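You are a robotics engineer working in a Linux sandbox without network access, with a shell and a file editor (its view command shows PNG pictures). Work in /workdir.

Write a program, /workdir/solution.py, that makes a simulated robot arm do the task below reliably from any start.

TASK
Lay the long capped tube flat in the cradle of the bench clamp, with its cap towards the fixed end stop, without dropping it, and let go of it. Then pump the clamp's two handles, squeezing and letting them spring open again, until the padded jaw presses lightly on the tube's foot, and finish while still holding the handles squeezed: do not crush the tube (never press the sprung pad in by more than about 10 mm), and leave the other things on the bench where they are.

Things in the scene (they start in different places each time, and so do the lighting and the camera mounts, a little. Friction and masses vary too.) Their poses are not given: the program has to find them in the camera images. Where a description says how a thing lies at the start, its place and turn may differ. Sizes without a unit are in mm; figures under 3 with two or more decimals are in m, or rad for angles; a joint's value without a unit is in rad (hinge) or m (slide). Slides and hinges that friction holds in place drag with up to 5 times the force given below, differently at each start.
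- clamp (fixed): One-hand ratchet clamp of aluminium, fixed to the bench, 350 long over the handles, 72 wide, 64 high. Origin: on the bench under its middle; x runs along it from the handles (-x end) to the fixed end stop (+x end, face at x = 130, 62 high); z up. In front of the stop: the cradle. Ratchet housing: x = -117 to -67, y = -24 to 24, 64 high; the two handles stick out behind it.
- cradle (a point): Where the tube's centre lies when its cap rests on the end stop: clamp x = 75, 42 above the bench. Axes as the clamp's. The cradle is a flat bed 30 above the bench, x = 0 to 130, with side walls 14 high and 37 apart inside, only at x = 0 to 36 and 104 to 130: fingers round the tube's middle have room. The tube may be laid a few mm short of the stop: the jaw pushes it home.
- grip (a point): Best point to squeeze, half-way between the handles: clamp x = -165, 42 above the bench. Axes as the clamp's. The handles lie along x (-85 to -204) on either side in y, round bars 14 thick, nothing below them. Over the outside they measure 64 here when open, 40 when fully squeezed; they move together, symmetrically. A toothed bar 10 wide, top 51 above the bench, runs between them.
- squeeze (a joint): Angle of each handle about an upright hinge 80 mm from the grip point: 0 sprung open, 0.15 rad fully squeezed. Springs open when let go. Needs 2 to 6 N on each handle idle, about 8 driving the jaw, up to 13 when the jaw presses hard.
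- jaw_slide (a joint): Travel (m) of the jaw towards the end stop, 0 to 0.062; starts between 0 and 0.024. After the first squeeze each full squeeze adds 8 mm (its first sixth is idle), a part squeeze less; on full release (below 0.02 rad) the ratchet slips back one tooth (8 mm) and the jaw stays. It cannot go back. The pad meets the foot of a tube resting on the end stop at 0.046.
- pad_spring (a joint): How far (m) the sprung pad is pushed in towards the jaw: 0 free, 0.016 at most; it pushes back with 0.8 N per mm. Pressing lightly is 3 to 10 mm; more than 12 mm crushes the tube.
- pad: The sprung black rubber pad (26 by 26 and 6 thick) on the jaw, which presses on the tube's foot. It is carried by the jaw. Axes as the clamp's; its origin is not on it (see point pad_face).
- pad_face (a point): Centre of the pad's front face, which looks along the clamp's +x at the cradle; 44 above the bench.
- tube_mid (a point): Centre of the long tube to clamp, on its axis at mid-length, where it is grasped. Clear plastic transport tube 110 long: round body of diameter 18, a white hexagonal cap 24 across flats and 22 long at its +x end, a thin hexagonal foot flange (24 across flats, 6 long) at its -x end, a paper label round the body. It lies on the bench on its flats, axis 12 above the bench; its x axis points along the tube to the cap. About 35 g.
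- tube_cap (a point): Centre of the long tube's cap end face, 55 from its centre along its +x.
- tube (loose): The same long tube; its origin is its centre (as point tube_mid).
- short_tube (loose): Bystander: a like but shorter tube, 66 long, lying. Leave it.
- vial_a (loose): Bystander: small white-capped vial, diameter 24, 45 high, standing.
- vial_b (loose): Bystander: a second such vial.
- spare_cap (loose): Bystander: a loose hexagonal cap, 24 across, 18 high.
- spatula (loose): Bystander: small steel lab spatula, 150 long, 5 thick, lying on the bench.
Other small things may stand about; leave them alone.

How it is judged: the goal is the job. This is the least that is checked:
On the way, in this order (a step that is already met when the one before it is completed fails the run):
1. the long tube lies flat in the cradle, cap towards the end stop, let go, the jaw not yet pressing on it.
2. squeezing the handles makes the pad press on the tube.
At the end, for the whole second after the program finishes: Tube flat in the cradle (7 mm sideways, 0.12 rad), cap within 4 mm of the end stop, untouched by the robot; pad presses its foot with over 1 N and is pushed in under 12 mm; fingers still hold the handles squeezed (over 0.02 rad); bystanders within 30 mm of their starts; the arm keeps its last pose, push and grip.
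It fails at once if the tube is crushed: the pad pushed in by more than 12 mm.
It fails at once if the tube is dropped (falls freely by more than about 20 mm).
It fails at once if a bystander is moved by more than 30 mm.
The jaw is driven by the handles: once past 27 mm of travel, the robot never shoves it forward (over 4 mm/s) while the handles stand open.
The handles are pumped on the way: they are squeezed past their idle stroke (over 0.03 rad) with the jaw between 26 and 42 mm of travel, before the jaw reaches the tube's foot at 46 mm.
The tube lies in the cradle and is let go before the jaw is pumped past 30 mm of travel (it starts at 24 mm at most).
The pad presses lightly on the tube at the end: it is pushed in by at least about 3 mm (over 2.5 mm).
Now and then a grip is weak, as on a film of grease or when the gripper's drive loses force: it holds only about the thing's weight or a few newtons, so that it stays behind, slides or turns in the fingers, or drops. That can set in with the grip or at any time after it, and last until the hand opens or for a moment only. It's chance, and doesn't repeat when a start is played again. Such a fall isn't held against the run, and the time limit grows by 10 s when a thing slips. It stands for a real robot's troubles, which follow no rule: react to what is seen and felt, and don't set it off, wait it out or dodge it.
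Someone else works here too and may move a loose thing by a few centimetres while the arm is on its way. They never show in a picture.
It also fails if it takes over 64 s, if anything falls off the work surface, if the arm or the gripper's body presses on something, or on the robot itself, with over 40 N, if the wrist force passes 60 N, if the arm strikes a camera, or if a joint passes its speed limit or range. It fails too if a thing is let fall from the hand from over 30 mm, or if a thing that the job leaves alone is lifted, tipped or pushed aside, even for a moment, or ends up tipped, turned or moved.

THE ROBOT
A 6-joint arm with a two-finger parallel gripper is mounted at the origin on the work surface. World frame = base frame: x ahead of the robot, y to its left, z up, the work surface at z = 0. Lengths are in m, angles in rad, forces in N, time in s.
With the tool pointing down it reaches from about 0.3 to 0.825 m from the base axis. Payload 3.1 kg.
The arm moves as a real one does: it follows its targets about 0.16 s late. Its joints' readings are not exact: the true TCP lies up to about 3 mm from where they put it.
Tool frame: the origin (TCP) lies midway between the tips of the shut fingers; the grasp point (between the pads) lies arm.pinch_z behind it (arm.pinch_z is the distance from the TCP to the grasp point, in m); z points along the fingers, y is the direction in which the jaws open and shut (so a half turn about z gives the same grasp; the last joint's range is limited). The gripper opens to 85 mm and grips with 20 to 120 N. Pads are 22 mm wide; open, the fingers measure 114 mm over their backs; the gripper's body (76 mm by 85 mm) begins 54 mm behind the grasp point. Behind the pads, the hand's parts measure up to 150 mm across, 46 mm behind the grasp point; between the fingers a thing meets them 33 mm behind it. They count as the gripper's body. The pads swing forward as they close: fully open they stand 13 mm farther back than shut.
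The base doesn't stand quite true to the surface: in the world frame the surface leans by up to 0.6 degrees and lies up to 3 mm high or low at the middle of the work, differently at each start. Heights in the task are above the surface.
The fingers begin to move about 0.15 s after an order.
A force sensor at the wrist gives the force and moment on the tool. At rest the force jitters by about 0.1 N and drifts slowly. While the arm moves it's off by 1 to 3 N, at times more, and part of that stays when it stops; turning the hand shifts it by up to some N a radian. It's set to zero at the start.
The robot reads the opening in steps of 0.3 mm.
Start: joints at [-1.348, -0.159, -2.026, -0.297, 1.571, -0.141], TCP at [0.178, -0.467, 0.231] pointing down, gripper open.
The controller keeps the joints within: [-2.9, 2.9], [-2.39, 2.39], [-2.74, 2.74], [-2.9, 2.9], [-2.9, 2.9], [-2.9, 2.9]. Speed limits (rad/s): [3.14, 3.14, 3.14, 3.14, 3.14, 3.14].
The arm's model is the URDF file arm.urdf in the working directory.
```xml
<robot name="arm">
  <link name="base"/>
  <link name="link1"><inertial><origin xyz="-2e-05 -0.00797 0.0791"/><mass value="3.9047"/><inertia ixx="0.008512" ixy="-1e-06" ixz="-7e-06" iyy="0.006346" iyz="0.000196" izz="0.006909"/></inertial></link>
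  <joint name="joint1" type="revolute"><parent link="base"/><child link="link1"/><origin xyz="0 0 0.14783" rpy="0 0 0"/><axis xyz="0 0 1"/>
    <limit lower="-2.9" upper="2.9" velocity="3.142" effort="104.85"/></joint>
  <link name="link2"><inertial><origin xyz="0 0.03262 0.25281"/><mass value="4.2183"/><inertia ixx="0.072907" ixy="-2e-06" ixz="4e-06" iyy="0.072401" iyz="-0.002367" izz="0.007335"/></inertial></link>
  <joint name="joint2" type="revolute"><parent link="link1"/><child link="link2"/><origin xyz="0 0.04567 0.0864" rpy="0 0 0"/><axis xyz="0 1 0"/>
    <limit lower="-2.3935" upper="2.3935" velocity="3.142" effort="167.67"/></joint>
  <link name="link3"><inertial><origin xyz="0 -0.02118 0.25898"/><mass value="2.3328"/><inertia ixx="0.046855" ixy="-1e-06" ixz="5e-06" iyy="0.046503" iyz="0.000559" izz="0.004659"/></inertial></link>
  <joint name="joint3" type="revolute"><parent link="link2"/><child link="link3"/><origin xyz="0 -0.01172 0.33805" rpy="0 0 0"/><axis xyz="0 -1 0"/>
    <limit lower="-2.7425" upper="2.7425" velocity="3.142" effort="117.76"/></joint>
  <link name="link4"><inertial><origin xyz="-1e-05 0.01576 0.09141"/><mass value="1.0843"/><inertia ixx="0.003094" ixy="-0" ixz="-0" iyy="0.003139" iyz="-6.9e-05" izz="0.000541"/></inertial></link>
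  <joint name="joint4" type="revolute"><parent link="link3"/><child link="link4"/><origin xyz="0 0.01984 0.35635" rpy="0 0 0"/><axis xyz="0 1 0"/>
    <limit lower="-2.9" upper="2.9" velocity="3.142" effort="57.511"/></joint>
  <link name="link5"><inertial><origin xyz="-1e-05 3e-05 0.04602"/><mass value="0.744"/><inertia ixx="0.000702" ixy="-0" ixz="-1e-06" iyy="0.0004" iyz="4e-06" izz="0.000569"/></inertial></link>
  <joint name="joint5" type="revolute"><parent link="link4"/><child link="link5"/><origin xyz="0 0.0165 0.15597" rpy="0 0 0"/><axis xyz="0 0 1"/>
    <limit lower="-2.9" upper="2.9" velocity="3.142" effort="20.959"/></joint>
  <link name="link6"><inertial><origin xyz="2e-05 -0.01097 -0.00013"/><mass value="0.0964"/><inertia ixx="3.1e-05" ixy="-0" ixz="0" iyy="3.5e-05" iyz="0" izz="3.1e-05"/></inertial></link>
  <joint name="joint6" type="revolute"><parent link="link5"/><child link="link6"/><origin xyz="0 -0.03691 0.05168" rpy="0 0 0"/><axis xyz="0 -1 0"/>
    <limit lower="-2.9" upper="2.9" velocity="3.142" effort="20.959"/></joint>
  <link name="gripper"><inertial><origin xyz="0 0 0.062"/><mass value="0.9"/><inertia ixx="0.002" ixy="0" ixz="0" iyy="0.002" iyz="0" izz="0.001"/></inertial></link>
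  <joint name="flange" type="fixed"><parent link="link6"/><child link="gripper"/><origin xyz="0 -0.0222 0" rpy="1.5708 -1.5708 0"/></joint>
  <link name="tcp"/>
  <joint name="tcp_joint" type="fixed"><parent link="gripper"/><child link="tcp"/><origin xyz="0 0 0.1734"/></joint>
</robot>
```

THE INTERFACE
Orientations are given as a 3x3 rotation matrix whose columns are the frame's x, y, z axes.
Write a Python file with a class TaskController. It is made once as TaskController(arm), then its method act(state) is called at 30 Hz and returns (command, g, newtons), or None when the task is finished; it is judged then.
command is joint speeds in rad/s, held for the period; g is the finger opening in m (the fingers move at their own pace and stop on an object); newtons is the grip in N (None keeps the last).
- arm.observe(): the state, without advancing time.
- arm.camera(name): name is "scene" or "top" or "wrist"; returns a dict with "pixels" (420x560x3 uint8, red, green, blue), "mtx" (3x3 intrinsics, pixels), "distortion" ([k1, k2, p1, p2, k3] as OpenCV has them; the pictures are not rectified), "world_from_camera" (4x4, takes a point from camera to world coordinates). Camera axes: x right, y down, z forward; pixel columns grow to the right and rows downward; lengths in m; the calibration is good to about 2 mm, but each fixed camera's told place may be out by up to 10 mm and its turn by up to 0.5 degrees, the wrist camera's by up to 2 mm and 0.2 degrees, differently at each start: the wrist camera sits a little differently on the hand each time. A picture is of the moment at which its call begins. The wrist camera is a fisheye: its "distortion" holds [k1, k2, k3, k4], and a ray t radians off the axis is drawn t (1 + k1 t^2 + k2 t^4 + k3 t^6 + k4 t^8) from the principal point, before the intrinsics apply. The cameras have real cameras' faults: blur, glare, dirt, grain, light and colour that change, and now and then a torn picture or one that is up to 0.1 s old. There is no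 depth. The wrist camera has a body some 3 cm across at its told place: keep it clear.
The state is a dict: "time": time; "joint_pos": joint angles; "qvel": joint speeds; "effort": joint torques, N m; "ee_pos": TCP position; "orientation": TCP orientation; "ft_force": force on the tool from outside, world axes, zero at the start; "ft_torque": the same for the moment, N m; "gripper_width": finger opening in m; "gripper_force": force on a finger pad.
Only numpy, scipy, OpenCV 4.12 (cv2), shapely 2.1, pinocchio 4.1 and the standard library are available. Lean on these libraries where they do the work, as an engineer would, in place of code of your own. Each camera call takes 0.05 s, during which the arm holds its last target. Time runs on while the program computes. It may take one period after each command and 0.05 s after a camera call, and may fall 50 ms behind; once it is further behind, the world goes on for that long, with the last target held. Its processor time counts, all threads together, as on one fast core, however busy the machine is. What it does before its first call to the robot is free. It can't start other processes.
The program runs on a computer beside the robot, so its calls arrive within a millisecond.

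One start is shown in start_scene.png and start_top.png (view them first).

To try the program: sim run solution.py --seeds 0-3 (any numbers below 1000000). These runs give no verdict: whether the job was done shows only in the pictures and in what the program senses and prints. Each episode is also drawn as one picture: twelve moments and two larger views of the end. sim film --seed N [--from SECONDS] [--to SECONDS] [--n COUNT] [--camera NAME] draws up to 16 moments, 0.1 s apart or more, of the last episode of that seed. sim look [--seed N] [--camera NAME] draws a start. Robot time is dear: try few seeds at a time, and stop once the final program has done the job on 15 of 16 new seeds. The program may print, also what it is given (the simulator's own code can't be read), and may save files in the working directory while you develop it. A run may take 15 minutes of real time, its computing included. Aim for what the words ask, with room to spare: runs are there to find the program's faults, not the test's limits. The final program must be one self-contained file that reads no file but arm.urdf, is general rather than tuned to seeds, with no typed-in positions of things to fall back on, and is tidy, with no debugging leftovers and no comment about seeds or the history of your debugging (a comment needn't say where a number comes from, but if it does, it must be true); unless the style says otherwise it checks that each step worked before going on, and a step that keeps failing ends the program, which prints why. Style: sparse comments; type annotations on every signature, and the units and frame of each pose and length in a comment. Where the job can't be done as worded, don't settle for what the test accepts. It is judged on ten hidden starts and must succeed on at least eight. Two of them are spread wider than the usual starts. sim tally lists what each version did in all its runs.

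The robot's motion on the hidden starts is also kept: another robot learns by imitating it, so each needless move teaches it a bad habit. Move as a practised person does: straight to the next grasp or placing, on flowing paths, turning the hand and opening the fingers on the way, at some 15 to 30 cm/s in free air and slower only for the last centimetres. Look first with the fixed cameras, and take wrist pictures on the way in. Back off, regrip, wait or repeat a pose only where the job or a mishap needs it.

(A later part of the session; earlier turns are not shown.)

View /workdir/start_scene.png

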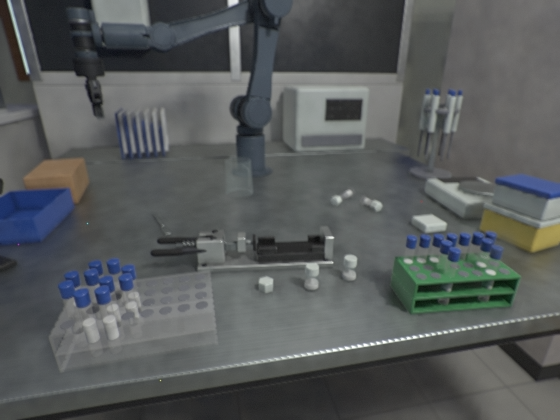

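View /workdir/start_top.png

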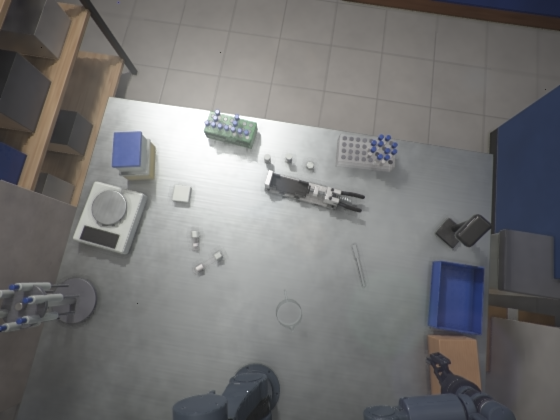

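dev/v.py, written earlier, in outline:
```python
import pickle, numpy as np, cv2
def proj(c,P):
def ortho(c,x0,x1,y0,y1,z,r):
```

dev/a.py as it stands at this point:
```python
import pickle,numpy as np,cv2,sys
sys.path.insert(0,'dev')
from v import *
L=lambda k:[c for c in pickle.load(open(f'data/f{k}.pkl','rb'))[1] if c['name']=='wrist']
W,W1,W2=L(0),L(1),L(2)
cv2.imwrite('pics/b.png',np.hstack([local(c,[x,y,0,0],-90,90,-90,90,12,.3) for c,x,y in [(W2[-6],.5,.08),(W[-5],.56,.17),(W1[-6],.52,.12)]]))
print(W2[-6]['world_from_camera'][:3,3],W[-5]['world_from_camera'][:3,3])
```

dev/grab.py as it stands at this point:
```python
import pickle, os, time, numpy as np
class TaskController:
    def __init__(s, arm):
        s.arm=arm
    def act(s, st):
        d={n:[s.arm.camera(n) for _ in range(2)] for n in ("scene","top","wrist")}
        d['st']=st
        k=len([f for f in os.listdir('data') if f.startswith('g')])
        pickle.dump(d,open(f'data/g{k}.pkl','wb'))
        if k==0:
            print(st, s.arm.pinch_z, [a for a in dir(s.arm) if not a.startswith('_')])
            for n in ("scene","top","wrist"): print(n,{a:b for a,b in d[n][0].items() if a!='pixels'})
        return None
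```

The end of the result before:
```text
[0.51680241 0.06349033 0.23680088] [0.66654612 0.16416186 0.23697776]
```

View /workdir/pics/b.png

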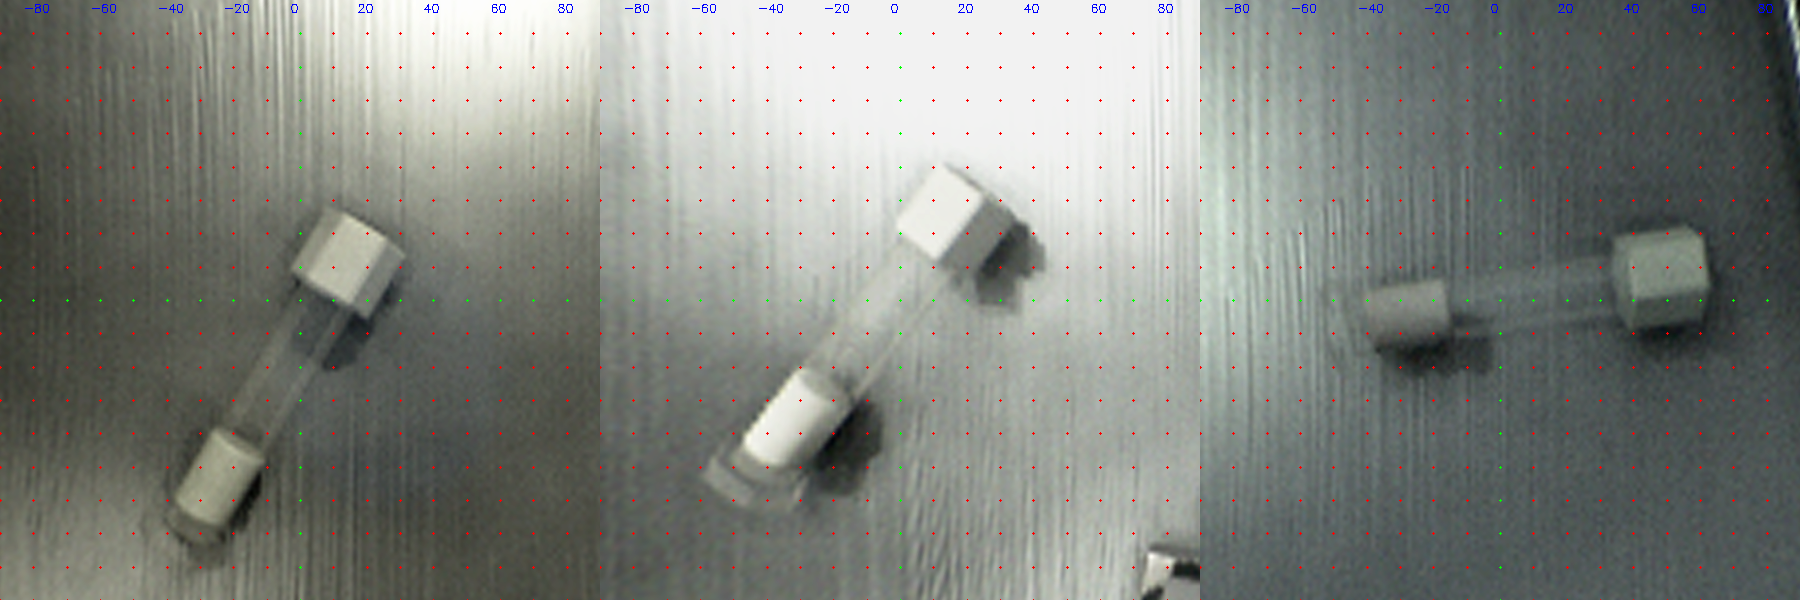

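```bash
cd /workdir; cat > dev/grab.py <<'E'
import pickle, os, time, numpy as np
class TaskController:
    def __init__(s, arm):
        s.arm=arm
    def act(s, st):
        d={n:[s.arm.camera(n) for _ in range(k)] for n,k in (("scene",1),("top",3))}
        k=len([f for f in os.listdir('data') if f.startswith('g')])
        pickle.dump(d,open(f'data/g{k}.pkl','wb'))
        return None
E
sim run dev/grab.py --seeds 12-47 | tail -1; ls data | wc -l
cat > dev/det.py <<'E'
import numpy as np, cv2
from scipy.spatial.transform import Rotation
def frame(p,yaw,pitch=0.):
    T=np.eye(4);T[:3,:3]=Rotation.from_euler('ZY',[yaw,pitch]).as_matrix();T[:3,3]=p;return T
def apply(T,P): return P@T[:3,:3].T+T[:3,3]
class View:
    def __init__(s,shots,hand=None,opening=0):
        c=shots[0]; s.pose=c['world_from_camera']; s.eye=s.pose[:3,3]; s.mtx=c['mtx']; s.dist=c['distortion']; s.hand=hand; s.opening=opening
        rgb=np.mean([k['pixels'] for k in shots],0,dtype=np.float32)
        if hand is None: rgb=cv2.undistort(rgb,s.mtx,s.dist)
        s.grey=np.log(cv2.cvtColor(rgb,cv2.COLOR_RGB2GRAY)+20)
        s.warm=np.log((rgb[...,0]+20)/(rgb[...,2]+20))
    def pixels(s,P):
        pc=(P.reshape(-1,3)-s.eye)@s.pose[:3,:3]; n=pc[:,:2]/np.maximum(pc[:,2:],1e-3)
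        if s.hand is None: u=n*s.mtx[[0,1],[0,1]]+s.mtx[:2,2]
        else: u=cv2.fisheye.distortPoints(n[None],s.mtx,s.dist)
        return u.reshape(*P.shape[:-1],2).astype(np.float32)
    def plan(s,centre,half,res,img=None):
        g=np.arange(-int(half/res),int(half/res)+1)*res
        X,Y=np.meshgrid(g,g); P=np.stack([X,Y,0*X],-1)+centre
        return cv2.remap(s.grey if img is None else img,s.pixels(P),None,cv2.INTER_LINEAR,borderMode=cv2.BORDER_REPLICATE),P
def turned(im,yaw,interp=cv2.INTER_LINEAR):
    c=(im.shape[0]-1)/2
    return cv2.warpAffine(im,cv2.getRotationMatrix2D((c,c),np.degrees(yaw),1),im.shape[::-1],flags=interp,borderMode=cv2.BORDER_REPLICATE)
def find_clamp(v):
    res=.004; centre=np.array([.55,0,.042])
    im,P=v.plan(centre,.5,res)
    im=im-cv2.GaussianBlur(im,(0,0),12)
    X,Y=np.meshgrid(np.arange(-54,39)*4.,np.abs(np.arange(-11,12)*4.))
    t=np.zeros(X.shape,np.float32)
    t[(X>0)&(X<=130)&(Y<26)]=-.7
    t[(X>-204)&(X<-117)&(abs(Y-24)<7)]=-1
    t[(X>-117)&(X<-67)&(Y<25)|(X>130)&(X<146)&(Y<26)]=.3
    t=cv2.GaussianBlur(t,(0,0),.8)
    best=(-1,)
    for yaw in np.radians(np.arange(0,180,4)):
        r=turned(im,yaw)
        for flip in (0,1):
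            _,sc,_,(i,j)=cv2.minMaxLoc(cv2.matchTemplate(np.ascontiguousarray(r[::-1,::-1]) if flip else r,t,cv2.TM_CCOEFF_NORMED))
            if sc>best[0]:
                T=frame(centre*[1,1,0],yaw+flip*np.pi); c=len(im)//2
                T[:3,3]=apply(T,np.array([i+54-c,j+11-c,0])*res); best=(sc,T)
    return best
def shift(a,dx,dy=0):
    return np.roll(a,(-int(round(dy)),-int(round(dx))),(0,1))
def tube_scores(im,res,yaws,free,k=3.):
    u=res*1e3; out=[]
    im=cv2.GaussianBlur(im,(0,0),.7)
    g=np.hypot(cv2.Sobel(im,-1,1,0),cv2.Sobel(im,-1,0,1))
    noise=np.median(g)
    level=cv2.blur(np.minimum(g,4*noise+.1),(int(90/u),)*2)*.5+.02
    for yaw in yaws:
        r=turned(im,yaw); lv=turned(level,yaw)
        gx=cv2.blur(cv2.Sobel(r,-1,1,0),(1,int(16/u)|1))/lv; gy=cv2.blur(cv2.Sobel(r,-1,0,1),(int(20/u)|1,1))/lv
        body=abs(cv2.blur(gy,(int(28/u)|1,1))); body=body/(body+k/2)
        f=lambda g:(abs(g)/(abs(g)+k))*np.where(g>0,1,.8).astype(np.float32)
        xp,xm,yp,ym=f(gx),f(-gx),f(gy),f(-gy)
        def rect(l,w): return (shift(xp,-l/u)+shift(xm,l/u)),(shift(yp,0,-w/u)+shift(ym,0,w/u))
        a,b=rect(11,13); cap=np.sqrt(a*b)
        a,b=rect(12,9); lab=np.sqrt(a*b)
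        bd=shift(body,0,9/u)+shift(body,0,-9/u)
        cross=abs(gx)/(abs(gx)+k); cross=cv2.blur(cross,(int(30/u)|1,1))
        wide=cv2.blur(abs(gy)/(abs(gy)+k),(int(60/u)|1,3)); wide=np.minimum(shift(wide,0,24/u),shift(wide,0,-24/u))
        for d in (1,-1):
            sc=np.sqrt(shift(cap,d*44/u)*shift(lab,-d*33/u))+.25*shift(bd,d*6/u)-.8*shift(cross,d*6/u)-.8*wide
            sc=turned(sc,-yaw)*free
            _,m,_,(i,j)=cv2.minMaxLoc(sc)
            out.append((m,i,j,yaw+(d<0)*np.pi))
    return sorted(out,reverse=True)
E
cat > dev/t.py <<'E'
import sys,pickle,time;sys.path.insert(0,'dev')
from det import *
cv2.setNumThreads(1)
tiles=[]
for k in range(48):
    d=pickle.load(open(f'data/g{k}.pkl','rb')); v=View(d['top']); t0=time.time()
    sc,C=find_clamp(v); t1=time.time()
    res=.002; im,P=v.plan(np.array([.52,0,.016]),.36,res)
    L=apply(np.linalg.inv(C),P)
    free=((abs(L[...,1])>.05)|(abs(L[...,0]+.03)>.19))&(L[...,1]>-.03)&(np.linalg.norm(P[...,:2]-[.52,0],axis=-1)<.3)&(np.linalg.norm(P[...,:2],axis=-1)>.3)
    o=tube_scores(im,res,np.radians(np.arange(0,180,6)),free.astype(np.float32))
    m,i,j,y=o[0]; other=next((q[0] for q in o if np.hypot(q[1]-i,q[2]-j)>12),0); rev=next((q[0] for q in o if np.cos(q[3]-y)<0),0)
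    print(k,'%.2f'%sc,C[:2,3].round(2),round(np.degrees(np.arctan2(C[1,0],C[0,0]))),'tube %.2f other %.2f rev %.2f'%(m,other,rev),P[j,i,:2].round(2),round(np.degrees(y)),'t %.2f %.2f'%(t1-t0,time.time()-t1))
    t=cv2.cvtColor(cv2.normalize(im,None,0,255,cv2.NORM_MINMAX).astype(np.uint8),cv2.COLOR_GRAY2BGR)
    cv2.circle(t,(int(i+36*np.cos(y)),int(j+36*np.sin(y))),3,(0,0,255),-1);cv2.circle(t,(int(i-36*np.cos(y)),int(j-36*np.sin(y))),3,(255,0,0),-1)
    cv2.putText(t,str(k),(100,50),0,.6,(0,160,0),2)
    tiles.append(t[30:340,90:330])
for h in range(2): cv2.imwrite(f'pics/o{h}.png',np.vstack([np.hstack(tiles[h*24+i*8:h*24+i*8+8]) for i in range(3)]))
E
python3 dev/t.py
```

View /workdir/pics/o0.png

View /workdir/pics/o1.png

```text
36 run
51
0 0.73 [0.71 0.02] 80 tube 1.43 other 1.01 rev 1.27 [0.48 0.07] 60 t 0.09 0.21
1 0.65 [0.62 0.02] 96 tube 1.34 other 1.03 rev 1.17 [ 0.49 -0.04] 222 t 0.07 0.21
2 0.61 [0.66 0.05] -100 tube 1.07 other 1.04 rev 1.04 [ 0.66 -0.21] 90 t 0.07 0.21
3 0.78 [0.65 0.14] 100 tube 1.50 other 0.94 rev 1.29 [0.52 0.13] 6 t 0.07 0.20
4 0.80 [ 0.59 -0.07] 80 tube 1.62 other 0.86 rev 1.42 [0.5  0.02] 96 t 0.07 0.20
5 0.79 [0.69 0.09] 88 tube 1.33 other 0.63 rev 1.23 [0.54 0.03] 36 t 0.07 0.21
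6 0.74 [0.59 0.11] 84 tube 1.49 other 0.78 rev 1.30 [0.43 0.09] 324 t 0.07 0.20
7 0.67 [0.62 0.14] 84 tube 1.61 other 0.91 rev 1.53 [ 0.51 -0.16] 120 t 0.10 0.28
8 0.78 [0.67 0.01] 96 tube 1.51 other 0.90 rev 1.38 [0.49 0.11] 264 t 0.10 0.20
9 0.74 [ 0.6 -0.1] 80 tube 1.50 other 0.78 rev 1.35 [0.47 0.15] 192 t 0.07 0.21
10 0.82 [ 0.59 -0.09] 96 tube 1.08 other 0.81 rev 0.93 [0.5  0.18] 264 t 0.07 0.21
11 0.80 [ 0.6  -0.03] 80 tube 0.88 other 0.87 rev 0.86 [0.65 0.12] 0 t 0.07 0.21
12 0.67 [0.64 0.01] 80 tube 1.17 other 1.04 rev 1.15 [0.54 0.14] 42 t 0.07 0.20
13 0.79 [ 0.64 -0.04] 84 tube 1.12 other 0.73 rev 1.08 [0.49 0.05] 30 t 0.07 0.22
14 0.64 [0.66 0.05] 100 tube 1.31 other 1.14 rev 1.17 [0.52 0.13] 12 t 0.07 0.21
15 0.77 [0.65 0.07] 84 tube 1.41 other 1.02 rev 1.25 [0.53 0.13] 162 t 0.07 0.21
16 0.76 [ 0.58 -0.11] 88 tube 1.63 other 1.00 rev 1.49 [0.52 0.21] 102 t 0.07 0.20
17 0.74 [0.63 0.04] 88 tube 1.67 other 0.72 rev 1.52 [0.47 0.04] 336 t 0.07 0.20
18 0.79 [0.66 0.07] 80 tube 1.11 other 0.82 rev 1.06 [0.5  0.11] 0 t 0.07 0.20
19 0.76 [0.63 0.07] 80 tube 1.44 other 1.00 rev 1.35 [0.54 0.18] 54 t 0.07 0.20
20 0.76 [ 0.65 -0.1 ] 92 tube 1.29 other 0.81 rev 1.27 [ 0.43 -0.12] 210 t 0.07 0.20
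21 0.66 [0.68 0.09] 96 tube 1.15 other 0.78 rev 1.11 [0.47 0.14] 246 t 0.07 0.20
22 0.62 [ 0.66 -0.07] 84 tube 1.35 other 0.82 rev 1.26 [0.46 0.03] 96 t 0.07 0.20
23 0.63 [0.66 0.01] 80 tube 1.37 other 1.00 rev 1.30 [ 0.5  -0.02] 306 t 0.07 0.20
24 0.81 [ 0.67 -0.03] 92 tube 1.09 other 0.62 rev 1.06 [0.44 0.04] 66 t 0.07 0.20
25 0.70 [0.51 0.11] 88 tube 1.13 other 1.04 rev 1.04 [ 0.45 -0.11] 90 t 0.07 0.20
26 0.67 [0.67 0.01] 88 tube 1.38 other 0.92 rev 1.25 [0.52 0.03] 12 t 0.07 0.20
27 0.81 [0.66 0.03] 96 tube 1.61 other 0.67 rev 1.40 [0.5  0.02] 6 t 0.07 0.20
28 0.70 [0.67 0.14] 80 tube 1.03 other 0.94 rev 1.03 [0.54 0.16] 324 t 0.07 0.20
29 0.71 [0.62 0.09] 84 tube 1.03 other 0.96 rev 1.03 [0.53 0.11] 72 t 0.07 0.20
30 0.71 [0.66 0.1 ] 92 tube 1.23 other 0.84 rev 1.19 [0.52 0.09] 138 t 0.07 0.22
31 0.78 [ 0.61 -0.09] 88 tube 1.48 other 1.01 rev 1.37 [ 0.48 -0.03] 168 t 0.08 0.21
32 0.75 [ 0.62 -0.03] 88 tube 1.02 other 0.74 rev 0.99 [0.53 0.19] 252 t 0.07 0.21
33 0.74 [0.66 0.08] 84 tube 1.45 other 0.71 rev 1.40 [0.52 0.15] 78 t 0.07 0.21
34 0.70 [0.6  0.15] 96 tube 1.11 other 0.83 rev 1.03 [0.45 0.19] 108 t 0.07 0.21
35 0.75 [0.61 0.09] 100 tube 1.60 other 0.91 rev 1.44 [ 0.51 -0.05] 144 t 0.07 0.21
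36 0.63 [0.69 0.09] 88 tube 1.28 other 0.92 rev 1.24 [0.55 0.05] 312 t 0.07 0.21
37 0.76 [ 0.56 -0.09] 96 tube 1.39 other 1.25 rev 1.25 [0.51 0.14] 246 t 0.07 0.21
38 0.68 [ 0.59 -0.01] 92 tube 1.38 other 0.98 rev 1.30 [0.42 0.22] 108 t 0.07 0.21
39 0.57 [0.81 0.16] 80 tube 1.35 other 1.33 rev 1.32 [ 0.64 -0.18] 66 t 0.07 0.21
40 0.75 [ 0.59 -0.06] 80 tube 1.49 other 0.96 rev 1.32 [0.47 0.02] 348 t 0.07 0.21
41 0.69 [0.61 0.08] 96 tube 1.51 other 0.92 rev 1.35 [0.46 0.02] 108 t 0.07 0.21
42 0.65 [0.65 0.04] 100 tube 1.16 other 0.96 rev 1.07 [0.48 0.13] 24 t 0.07 0.25
43 0.73 [ 0.6  -0.13] 100 tube 1.58 other 0.81 rev 1.43 [0.43 0.04] 48 t 0.10 0.29
44 0.68 [0.55 0.05] 104 tube 1.25 other 0.89 rev 1.20 [ 0.47 -0.12] 246 t 0.10 0.25
45 0.78 [0.68 0.05] 96 tube 1.20 other 0.97 rev 1.14 [0.46 0.01] 300 t 0.07 0.22
46 0.78 [ 0.57 -0.02] 92 tube 1.37 other 0.94 rev 1.27 [0.43 0.04] 84 t 0.07 0.21
47 0.66 [ 0.67 -0.02] 80 tube 1.18 other 0.98 rev 1.15 [0.56 0.09] 108 t 0.07 0.21
```

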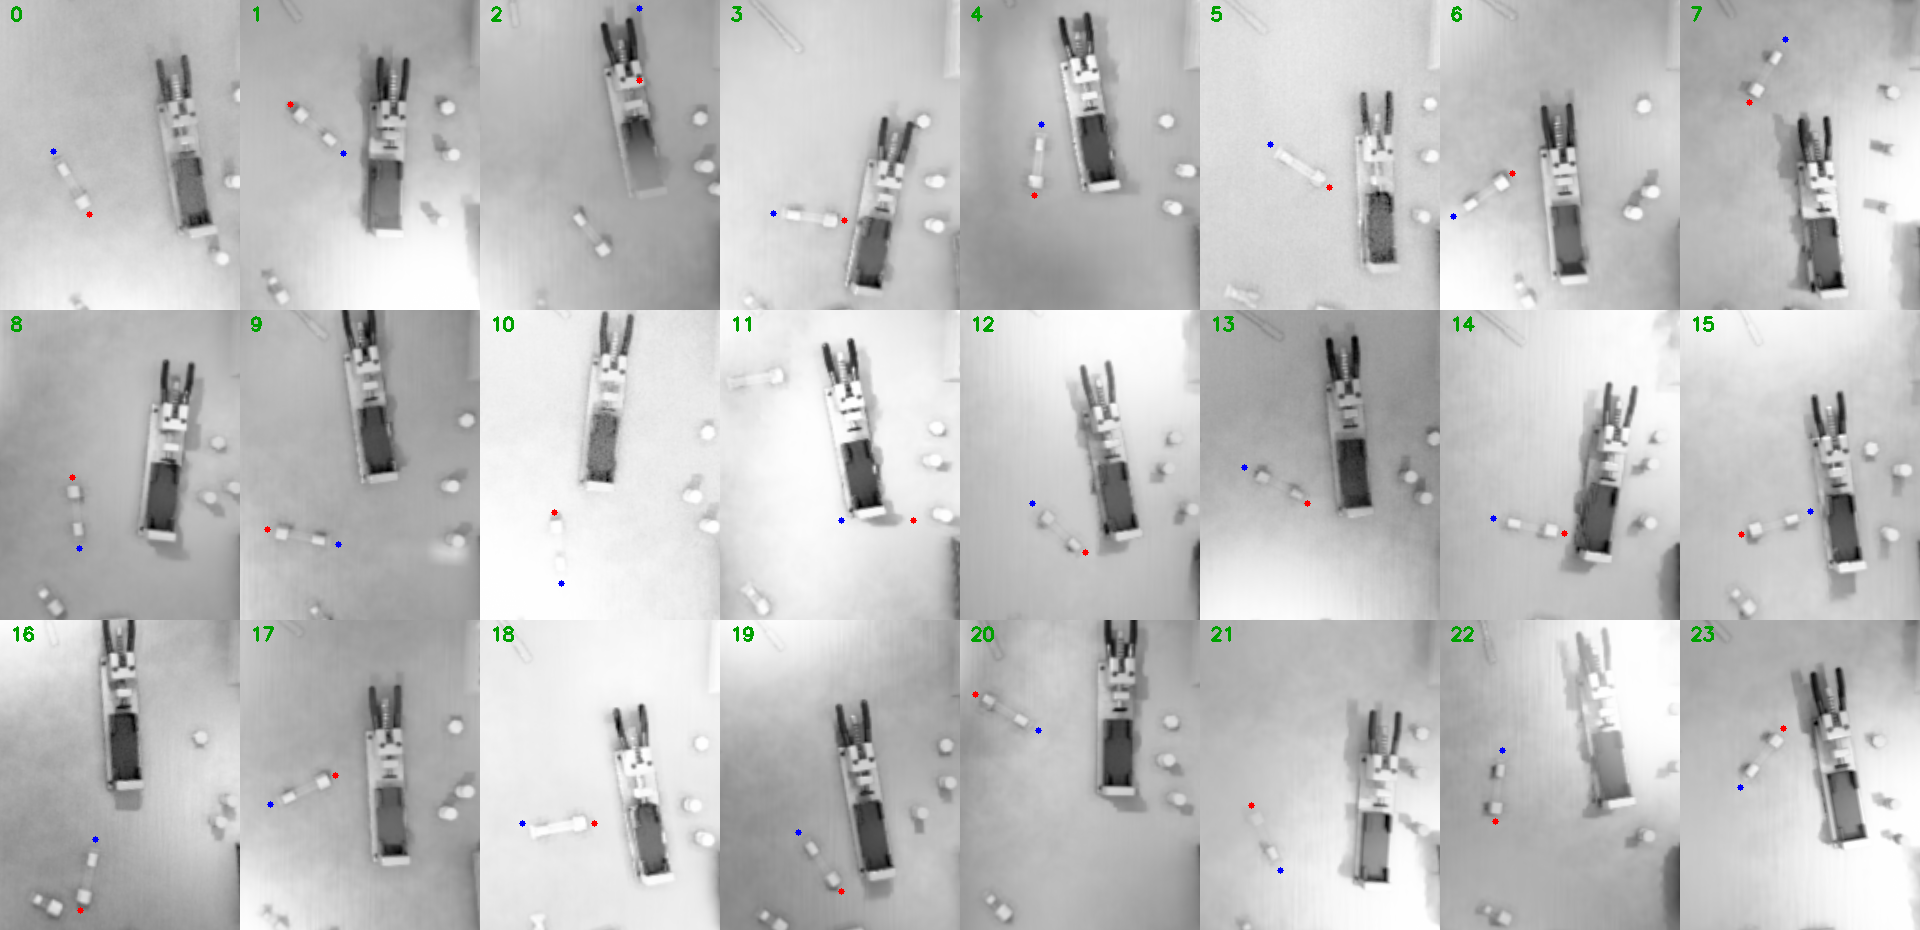

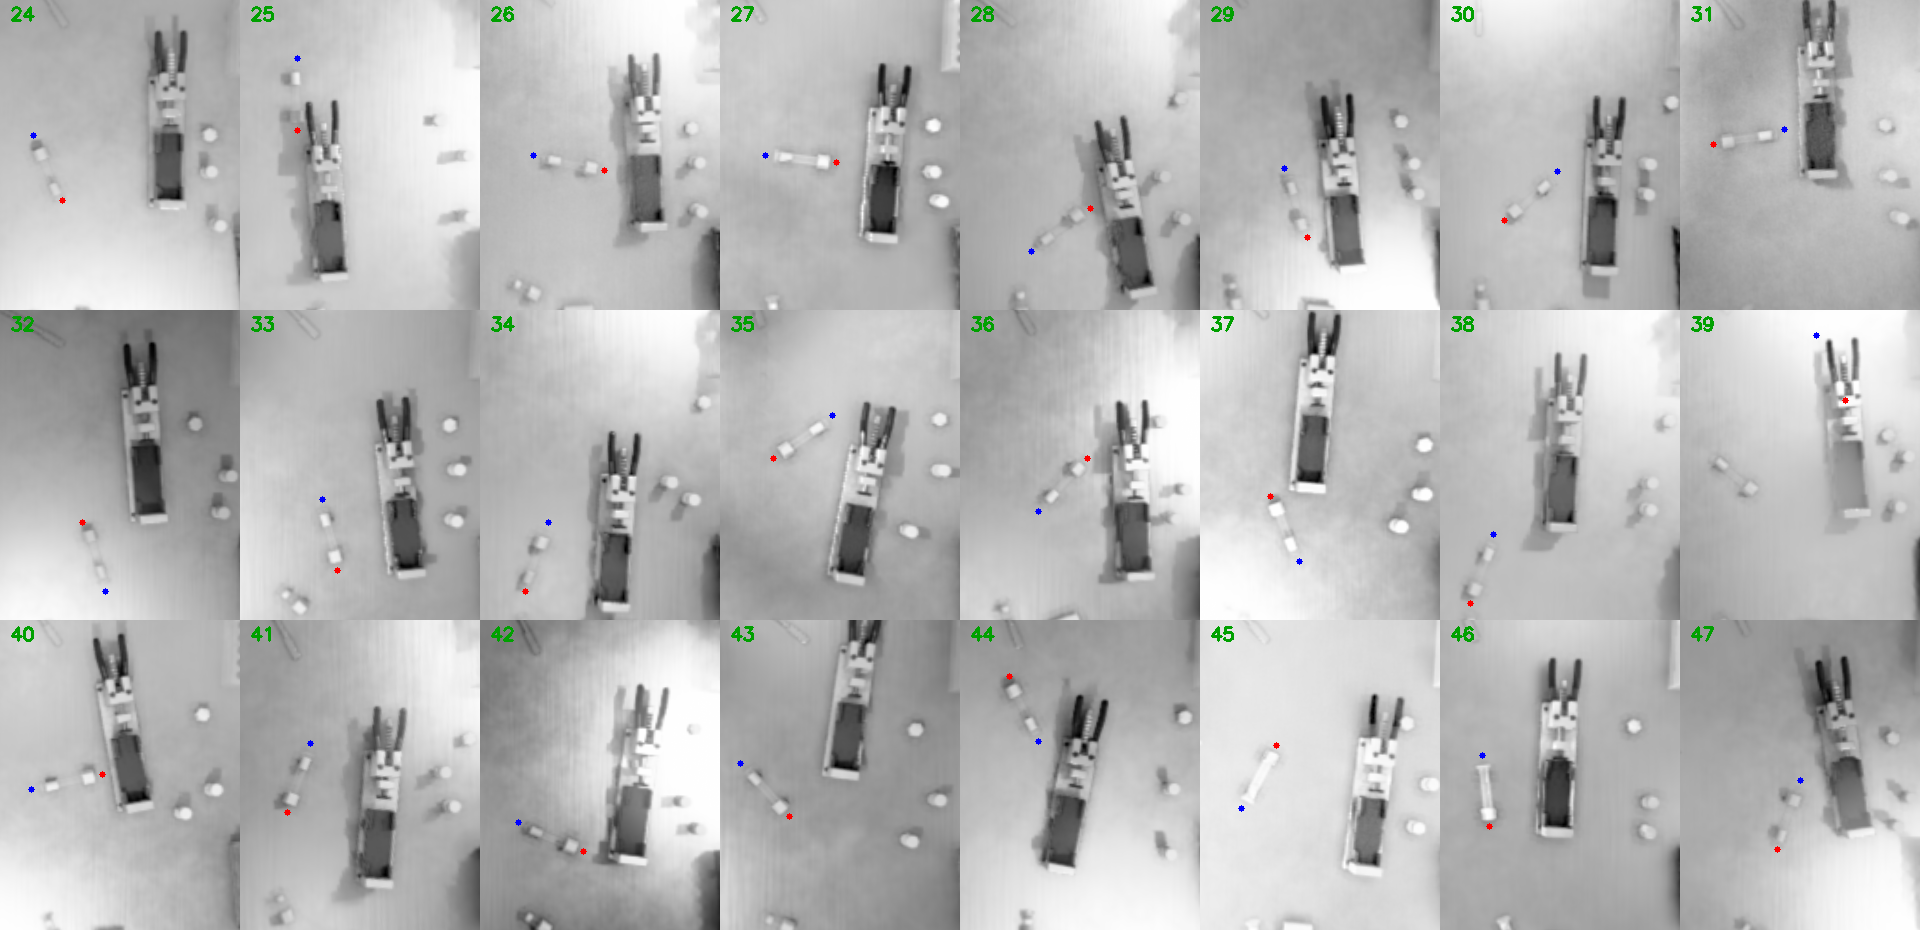

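```bash
cd /workdir; python3 - <<'E'
import re
s=open('dev/det.py').read()
s=s.replace("    im=im-cv2.GaussianBlur(im,(0,0),12)\n","    band=lambda a:a-cv2.GaussianBlur(a,(0,0),3,borderType=cv2.BORDER_REPLICATE)*.9\n    im=np.tanh((im-cv2.GaussianBlur(im,(0,0),4))/.2)\n")
s=s.replace("    t=cv2.GaussianBlur(t,(0,0),.8)\n","    t=cv2.GaussianBlur(t,(0,0),.8); t=t-cv2.GaussianBlur(t,(0,0),4,borderType=cv2.BORDER_CONSTANT)\n")
s=s.replace("t[(X>0)&(X<=130)&(Y<26)]=-.7","t[(X>0)&(X<=130)&(Y<26)]=-.5")
s=s.replace("best=(-1,)","best=[]").replace("if sc>best[0]:","if 1:").replace("best=(sc,T)","best.append((sc,T))").replace("    return best\n","    return sorted(best,key=lambda a:-a[0])\n")
open('dev/det.py','w').write(s)
E
cat > dev/t.py <<'E'
import sys,pickle,time;sys.path.insert(0,'dev')
from det import *
from v import local
cv2.setNumThreads(1)
tiles=[];R=[]
for k in range(48):
    d=pickle.load(open(f'data/g{k}.pkl','rb')); v=View(d['top']); t0=time.time()
    cs=find_clamp(v); sc,C=cs[0]; o2=next(s for s,T in cs if T[:3,0]@C[:3,0]<.9 or np.linalg.norm(T[:3,3]-C[:3,3])>.03)
    res=.002; im,P=v.plan(np.array([.52,0,.016]),.36,res)
    L=apply(np.linalg.inv(C),P)
    free=((abs(L[...,1])>.05)|(abs(L[...,0]+.03)>.19))&(L[...,1]>.03)&(np.linalg.norm(P[...,:2]-[.52,0],axis=-1)<.3)&(np.linalg.norm(P[...,:2],axis=-1)>.3)
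    o=tube_scores(im,res,np.radians(np.arange(0,180,6)),free.astype(np.float32))
    m,i,j,y=o[0]; other=next((q[0] for q in o if np.hypot(q[1]-i,q[2]-j)>12),0); rev=next((q[0] for q in o if np.cos(q[3]-y)<0),0)
    print(k,'%.2f %.2f'%(sc,o2),round(np.degrees(np.arctan2(C[1,0],C[0,0]))),'tube %.2f other %.2f rev %.2f'%(m,other,rev))
    R.append((C,P[j,i],y))
    c=dict(d['top'][0]); c['pixels']=np.mean([x['pixels'] for x in d['top']],0).astype(np.uint8)
    t=np.vstack([local(cc,[*P[j,i,:2],0,y],-80,80,-30,30,14,.5,False) for cc in (c,d['scene'][0])]); cv2.putText(t,str(k),(0,15),0,.6,(0,160,0),2); tiles.append(t)
pickle.dump(R,open('data/R.pkl','wb'))
cv2.imwrite(f'pics/o0.png',np.vstack([np.hstack(tiles[i*6:i*6+6]) for i in range(8)]))
E
python3 dev/t.py
```

View /workdir/pics/o0.png

```text
0 0.62 0.61 -96 tube 1.08 other 1.01 rev 1.01
1 0.58 0.52 -88 tube 1.17 other 1.04 rev 1.16
2 0.57 0.50 80 tube 1.52 other 0.69 rev 1.34
3 0.63 0.58 100 tube 1.50 other 0.94 rev 1.29
4 0.63 0.40 80 tube 1.62 other 0.86 rev 1.42
5 0.67 0.66 -88 tube 0.98 other 0.92 rev 0.93
6 0.62 0.60 84 tube 1.49 other 0.78 rev 1.30
7 0.61 0.56 -88 tube 1.12 other 1.05 rev 1.04
8 0.62 0.61 96 tube 1.51 other 0.80 rev 1.38
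9 0.58 0.39 80 tube 1.50 other 0.78 rev 1.35
10 0.70 0.45 96 tube 1.08 other 0.81 rev 0.93
11 0.66 0.60 80 tube 0.87 other 0.65 rev 0.80
12 0.61 0.59 -104 tube 0.96 other 0.96 rev 0.96
13 0.65 0.58 84 tube 1.12 other 0.73 rev 1.08
14 0.57 0.55 -80 tube 1.13 other 1.09 rev 1.07
15 0.65 0.61 84 tube 1.41 other 0.95 rev 1.25
16 0.65 0.44 88 tube 1.63 other 1.00 rev 1.49
17 0.63 0.59 88 tube 1.67 other 0.72 rev 1.52
18 0.67 0.63 80 tube 1.11 other 0.82 rev 1.06
19 0.64 0.62 80 tube 1.44 other 1.00 rev 1.35
20 0.60 0.49 92 tube 1.29 other 0.72 rev 1.27
21 0.60 0.55 -88 tube 1.27 other 1.26 rev 1.26
22 0.56 0.44 80 tube 1.35 other 0.84 rev 1.26
23 0.61 0.55 -100 tube 1.23 other 1.20 rev 1.20
24 0.66 0.59 92 tube 1.09 other 0.62 rev 1.06
25 0.66 0.57 -92 tube 1.08 other 1.05 rev 1.05
26 0.59 0.58 88 tube 1.38 other 0.92 rev 1.25
27 0.67 0.62 96 tube 1.61 other 0.67 rev 1.40
28 0.60 0.58 -100 tube 1.16 other 1.02 rev 1.02
29 0.57 0.56 -96 tube 1.05 other 1.01 rev 1.01
30 0.62 0.62 92 tube 1.23 other 0.84 rev 1.19
31 0.59 0.44 88 tube 1.48 other 0.93 rev 1.37
32 0.61 0.57 -96 tube 1.29 other 1.06 rev 1.28
33 0.57 0.56 84 tube 1.45 other 0.71 rev 1.40
34 0.62 0.57 -84 tube 1.10 other 1.09 rev 1.09
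35 0.56 0.55 100 tube 1.60 other 0.91 rev 1.44
36 0.52 0.51 -92 tube 1.03 other 0.99 rev 1.02
37 0.63 0.44 96 tube 1.38 other 1.16 rev 1.16
38 0.59 0.58 -88 tube 1.00 other 0.94 rev 0.96
39 0.60 0.59 -96 tube 1.08 other 0.92 rev 0.92
40 0.63 0.41 80 tube 1.49 other 0.96 rev 1.32
41 0.58 0.57 -80 tube 1.14 other 1.05 rev 1.10
42 0.58 0.53 -80 tube 1.05 other 0.98 rev 0.98
43 0.60 0.40 100 tube 1.58 other 0.81 rev 1.43
44 0.60 0.57 -76 tube 1.01 other 1.00 rev 1.00
45 0.67 0.63 -84 tube 1.15 other 1.01 rev 1.06
46 0.62 0.61 -84 tube 1.24 other 1.06 rev 1.20
47 0.60 0.58 -96 tube 1.05 other 1.01 rev 1.04
```

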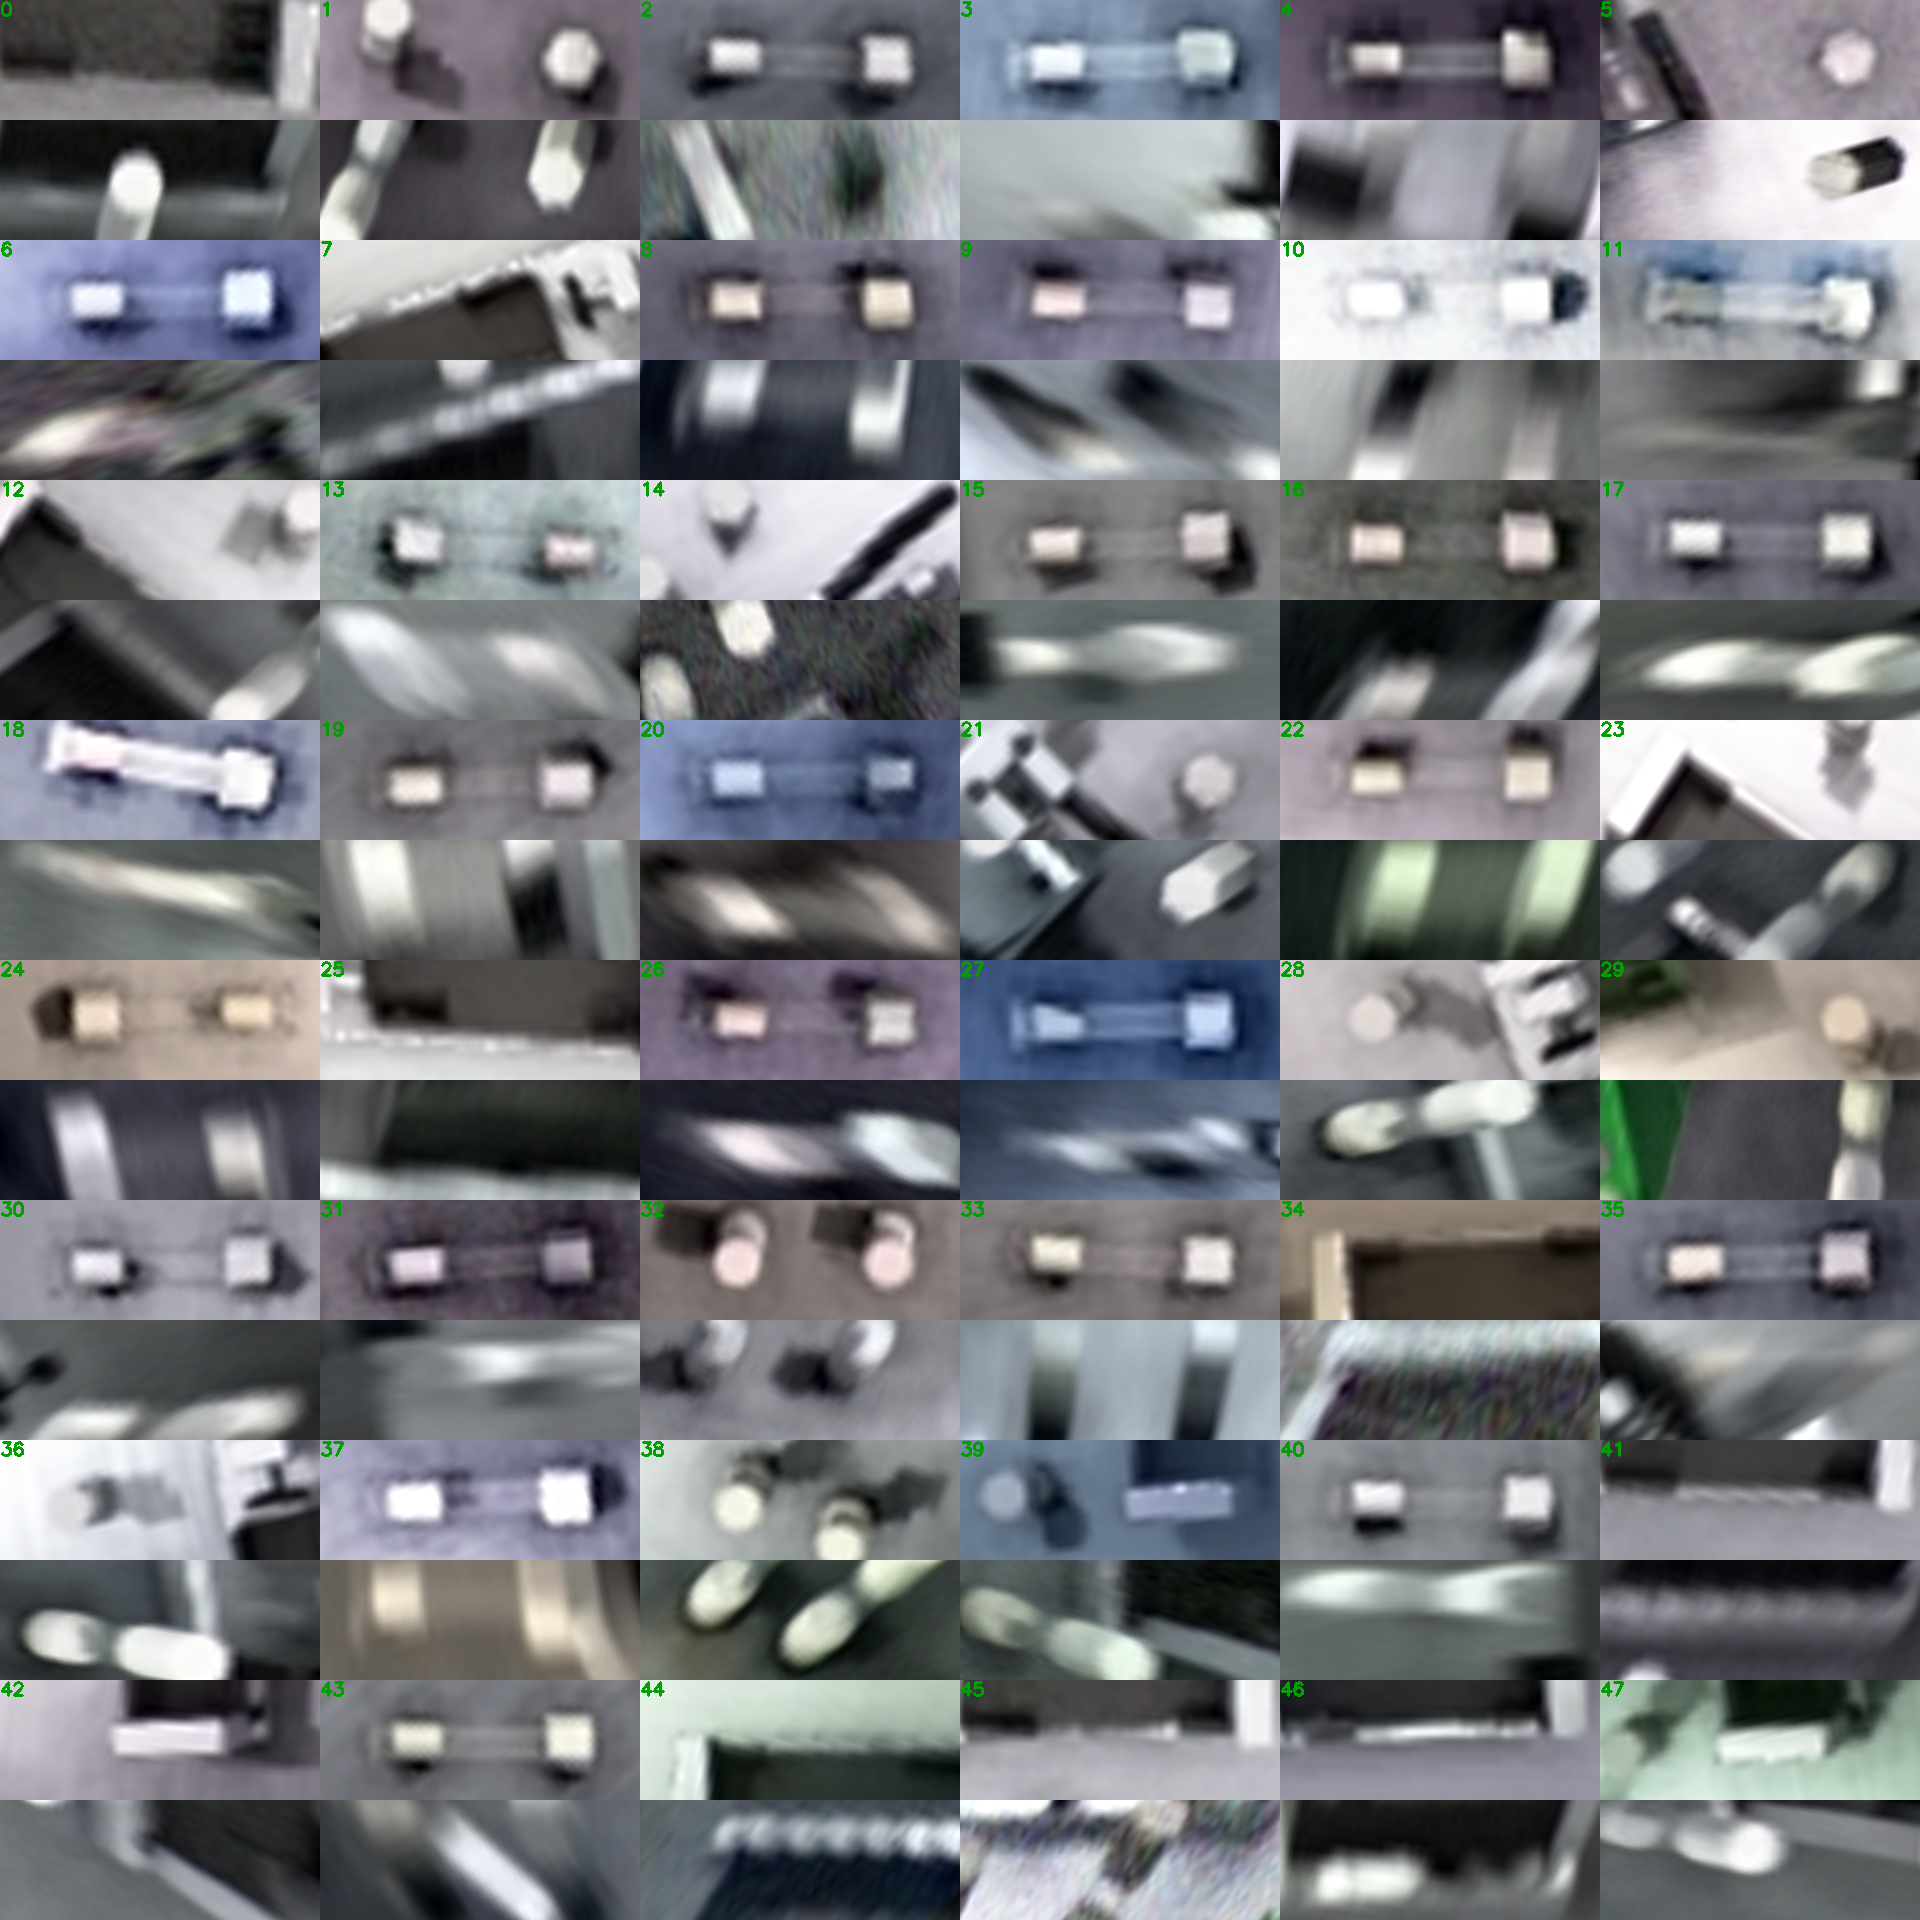

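```bash
cd /workdir; cat > dev/a.py <<'E'
import pickle,numpy as np
from scipy.optimize import least_squares
from scipy.signal import lfilter
np.set_printoptions(precision=4,suppress=True,linewidth=170)
for k in range(3):
  log,pics=pickle.load(open(f'data/f{k}.pkl','rb'))
  t=np.array([l[0]['time'] for l in log]); print(t[:3],[p['st']['joint_pos'] for p in pics[:2]])
  tc=t.copy(); 
  for i in range(len(t)-1): tc[i]=t[i+1]-1/30
  q=np.array([l[1] for l in log]); m=np.array([l[0]['joint_pos'] for l in log])
  tt=np.arange(0,t[-1],.002); kt=np.ravel(np.c_[tc[1:-1]+1e-6,tc[1:-1]+1/30])
  for j in (0,1,2,3,5):
    kq=np.ravel(np.c_[q[:-2,j],q[1:-1,j]])
    def f(p):
        u=np.interp(tt-p[0],kt,kq)-q[0,j]; a=np.exp(-.002/p[1]); y=lfilter([1-a],[1,-a],u)+q[0,j]
        return (np.interp(t,tt,y)+p[2]-m[:,j])[15:]
    r=least_squares(f,[.05,.1,0]); print(k,j,r.x,r.fun.std().round(4),abs(r.fun).max().round(4), r.fun[[100,130,185,240,290,340,390,440]])
E
python3 dev/a.py
```

```text
[0.     0.1333 0.1667] [array([-1.3472, -0.1585, -2.0329, -0.2893,  1.5736, -0.141 ]), array([-1.3472, -0.1585, -2.0329, -0.2893,  1.5735, -0.141 ])]
Traceback (most recent call last):
  File "/workdir/dev/a.py", line 17, in <module>
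    r=least_squares(f,[.05,.1,0]); print(k,j,r.x,r.fun.std().round(4),abs(r.fun).max().round(4), r.fun[[100,130,185,240,290,340,390,440]])
                                                                                                 ~~~~~^^^^^^^^^^^^^^^^^^^^^^^^^^^^^^^^^^^
IndexError: index 440 is out of bounds for axis 0 with size 432
```

```bash
cd /workdir; sed -i 's/,390,440/,390,425/' dev/a.py; python3 dev/a.py
```

```text
[0.     0.1333 0.1667] [array([-1.3472, -0.1585, -2.0329, -0.2893,  1.5736, -0.141 ]), array([-1.3472, -0.1585, -2.0329, -0.2893,  1.5735, -0.141 ])]
0 0 [ 0.1023  0.0444 -0.0015] 0.0034 0.0139 [-0.0006 -0.0007 -0.0021 -0.0032 -0.0024 -0.0015 -0.0001  0.0022]
0 1 [0.066  0.0874 0.0003] 0.0033 0.0083 [ 0.0004  0.0005 -0.0007 -0.0015  0.0006  0.0002 -0.0024 -0.0043]
0 2 [0.0637 0.0955 0.007 ] 0.0034 0.0094 [ 0.0003  0.0003  0.0056 -0.0038  0.0004  0.     -0.0042 -0.0039]
0 3 [ 0.0539  0.104  -0.0078] 0.0025 0.0069 [-0.0003 -0.0005  0.0004 -0.0026 -0.0003 -0.0004 -0.0022 -0.0032]
0 5 [ 0.0539  0.0947 -0.0003] 0.0009 0.0042 [-0.0004 -0.0004 -0.0006 -0.0025 -0.0001 -0.0001  0.0007 -0.0004]
[0.     0.1333 0.1667] [array([-1.3509, -0.1585, -2.0329, -0.2893,  1.5727, -0.141 ]), array([-1.3509, -0.1585, -2.0329, -0.2892,  1.5727, -0.141 ])]
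1 0 [0.1052 0.038  0.003 ] 0.0035 0.0115 [ 0.0002  0.0002 -0.0008 -0.0022 -0.0052 -0.003   0.0019 -0.0055]
1 1 [0.0661 0.0873 0.0003] 0.0033 0.0082 [ 0.0004  0.0005 -0.0008 -0.0016  0.0006  0.0003 -0.0025 -0.0043]
1 2 [0.0637 0.0954 0.007 ] 0.0033 0.0095 [ 0.0003  0.0003  0.0057 -0.0038  0.0004  0.     -0.0043 -0.0039]
1 3 [ 0.054   0.104  -0.0078] 0.0025 0.0069 [-0.0003 -0.0005  0.0004 -0.0026 -0.0003 -0.0004 -0.0022 -0.0032]
1 5 [ 0.0539  0.0946 -0.0004] 0.0009 0.0042 [-0.0004 -0.0003 -0.0006 -0.0025 -0.0001 -0.0001  0.0007 -0.0003]
[0.     0.1333 0.1667] [array([-1.3465, -0.1585, -2.0329, -0.2893,  1.5737, -0.141 ]), array([-1.3466, -0.1585, -2.0329, -0.2893,  1.5737, -0.141 ])]
2 0 [ 0.1011  0.046  -0.0022] 0.0033 0.0134 [-0.0006 -0.0006 -0.002  -0.0032  0.     -0.0005 -0.0012  0.002 ]
2 1 [0.066  0.0874 0.0003] 0.0033 0.0083 [ 0.0004  0.0005 -0.0007 -0.0015  0.0006  0.0002 -0.0024 -0.0042]
2 2 [0.0636 0.0955 0.007 ] 0.0034 0.0094 [ 0.0003  0.0003  0.0056 -0.0038  0.0004 -0.0002 -0.0042 -0.0039]
2 3 [ 0.0539  0.104  -0.0078] 0.0025 0.0069 [-0.0003 -0.0005  0.0004 -0.0025 -0.0003 -0.0006 -0.0023 -0.0032]
2 5 [ 0.0539  0.0946 -0.0004] 0.0009 0.0042 [-0.0004 -0.0004 -0.0006 -0.0025 -0.0001 -0.0001  0.0007 -0.0003]
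```

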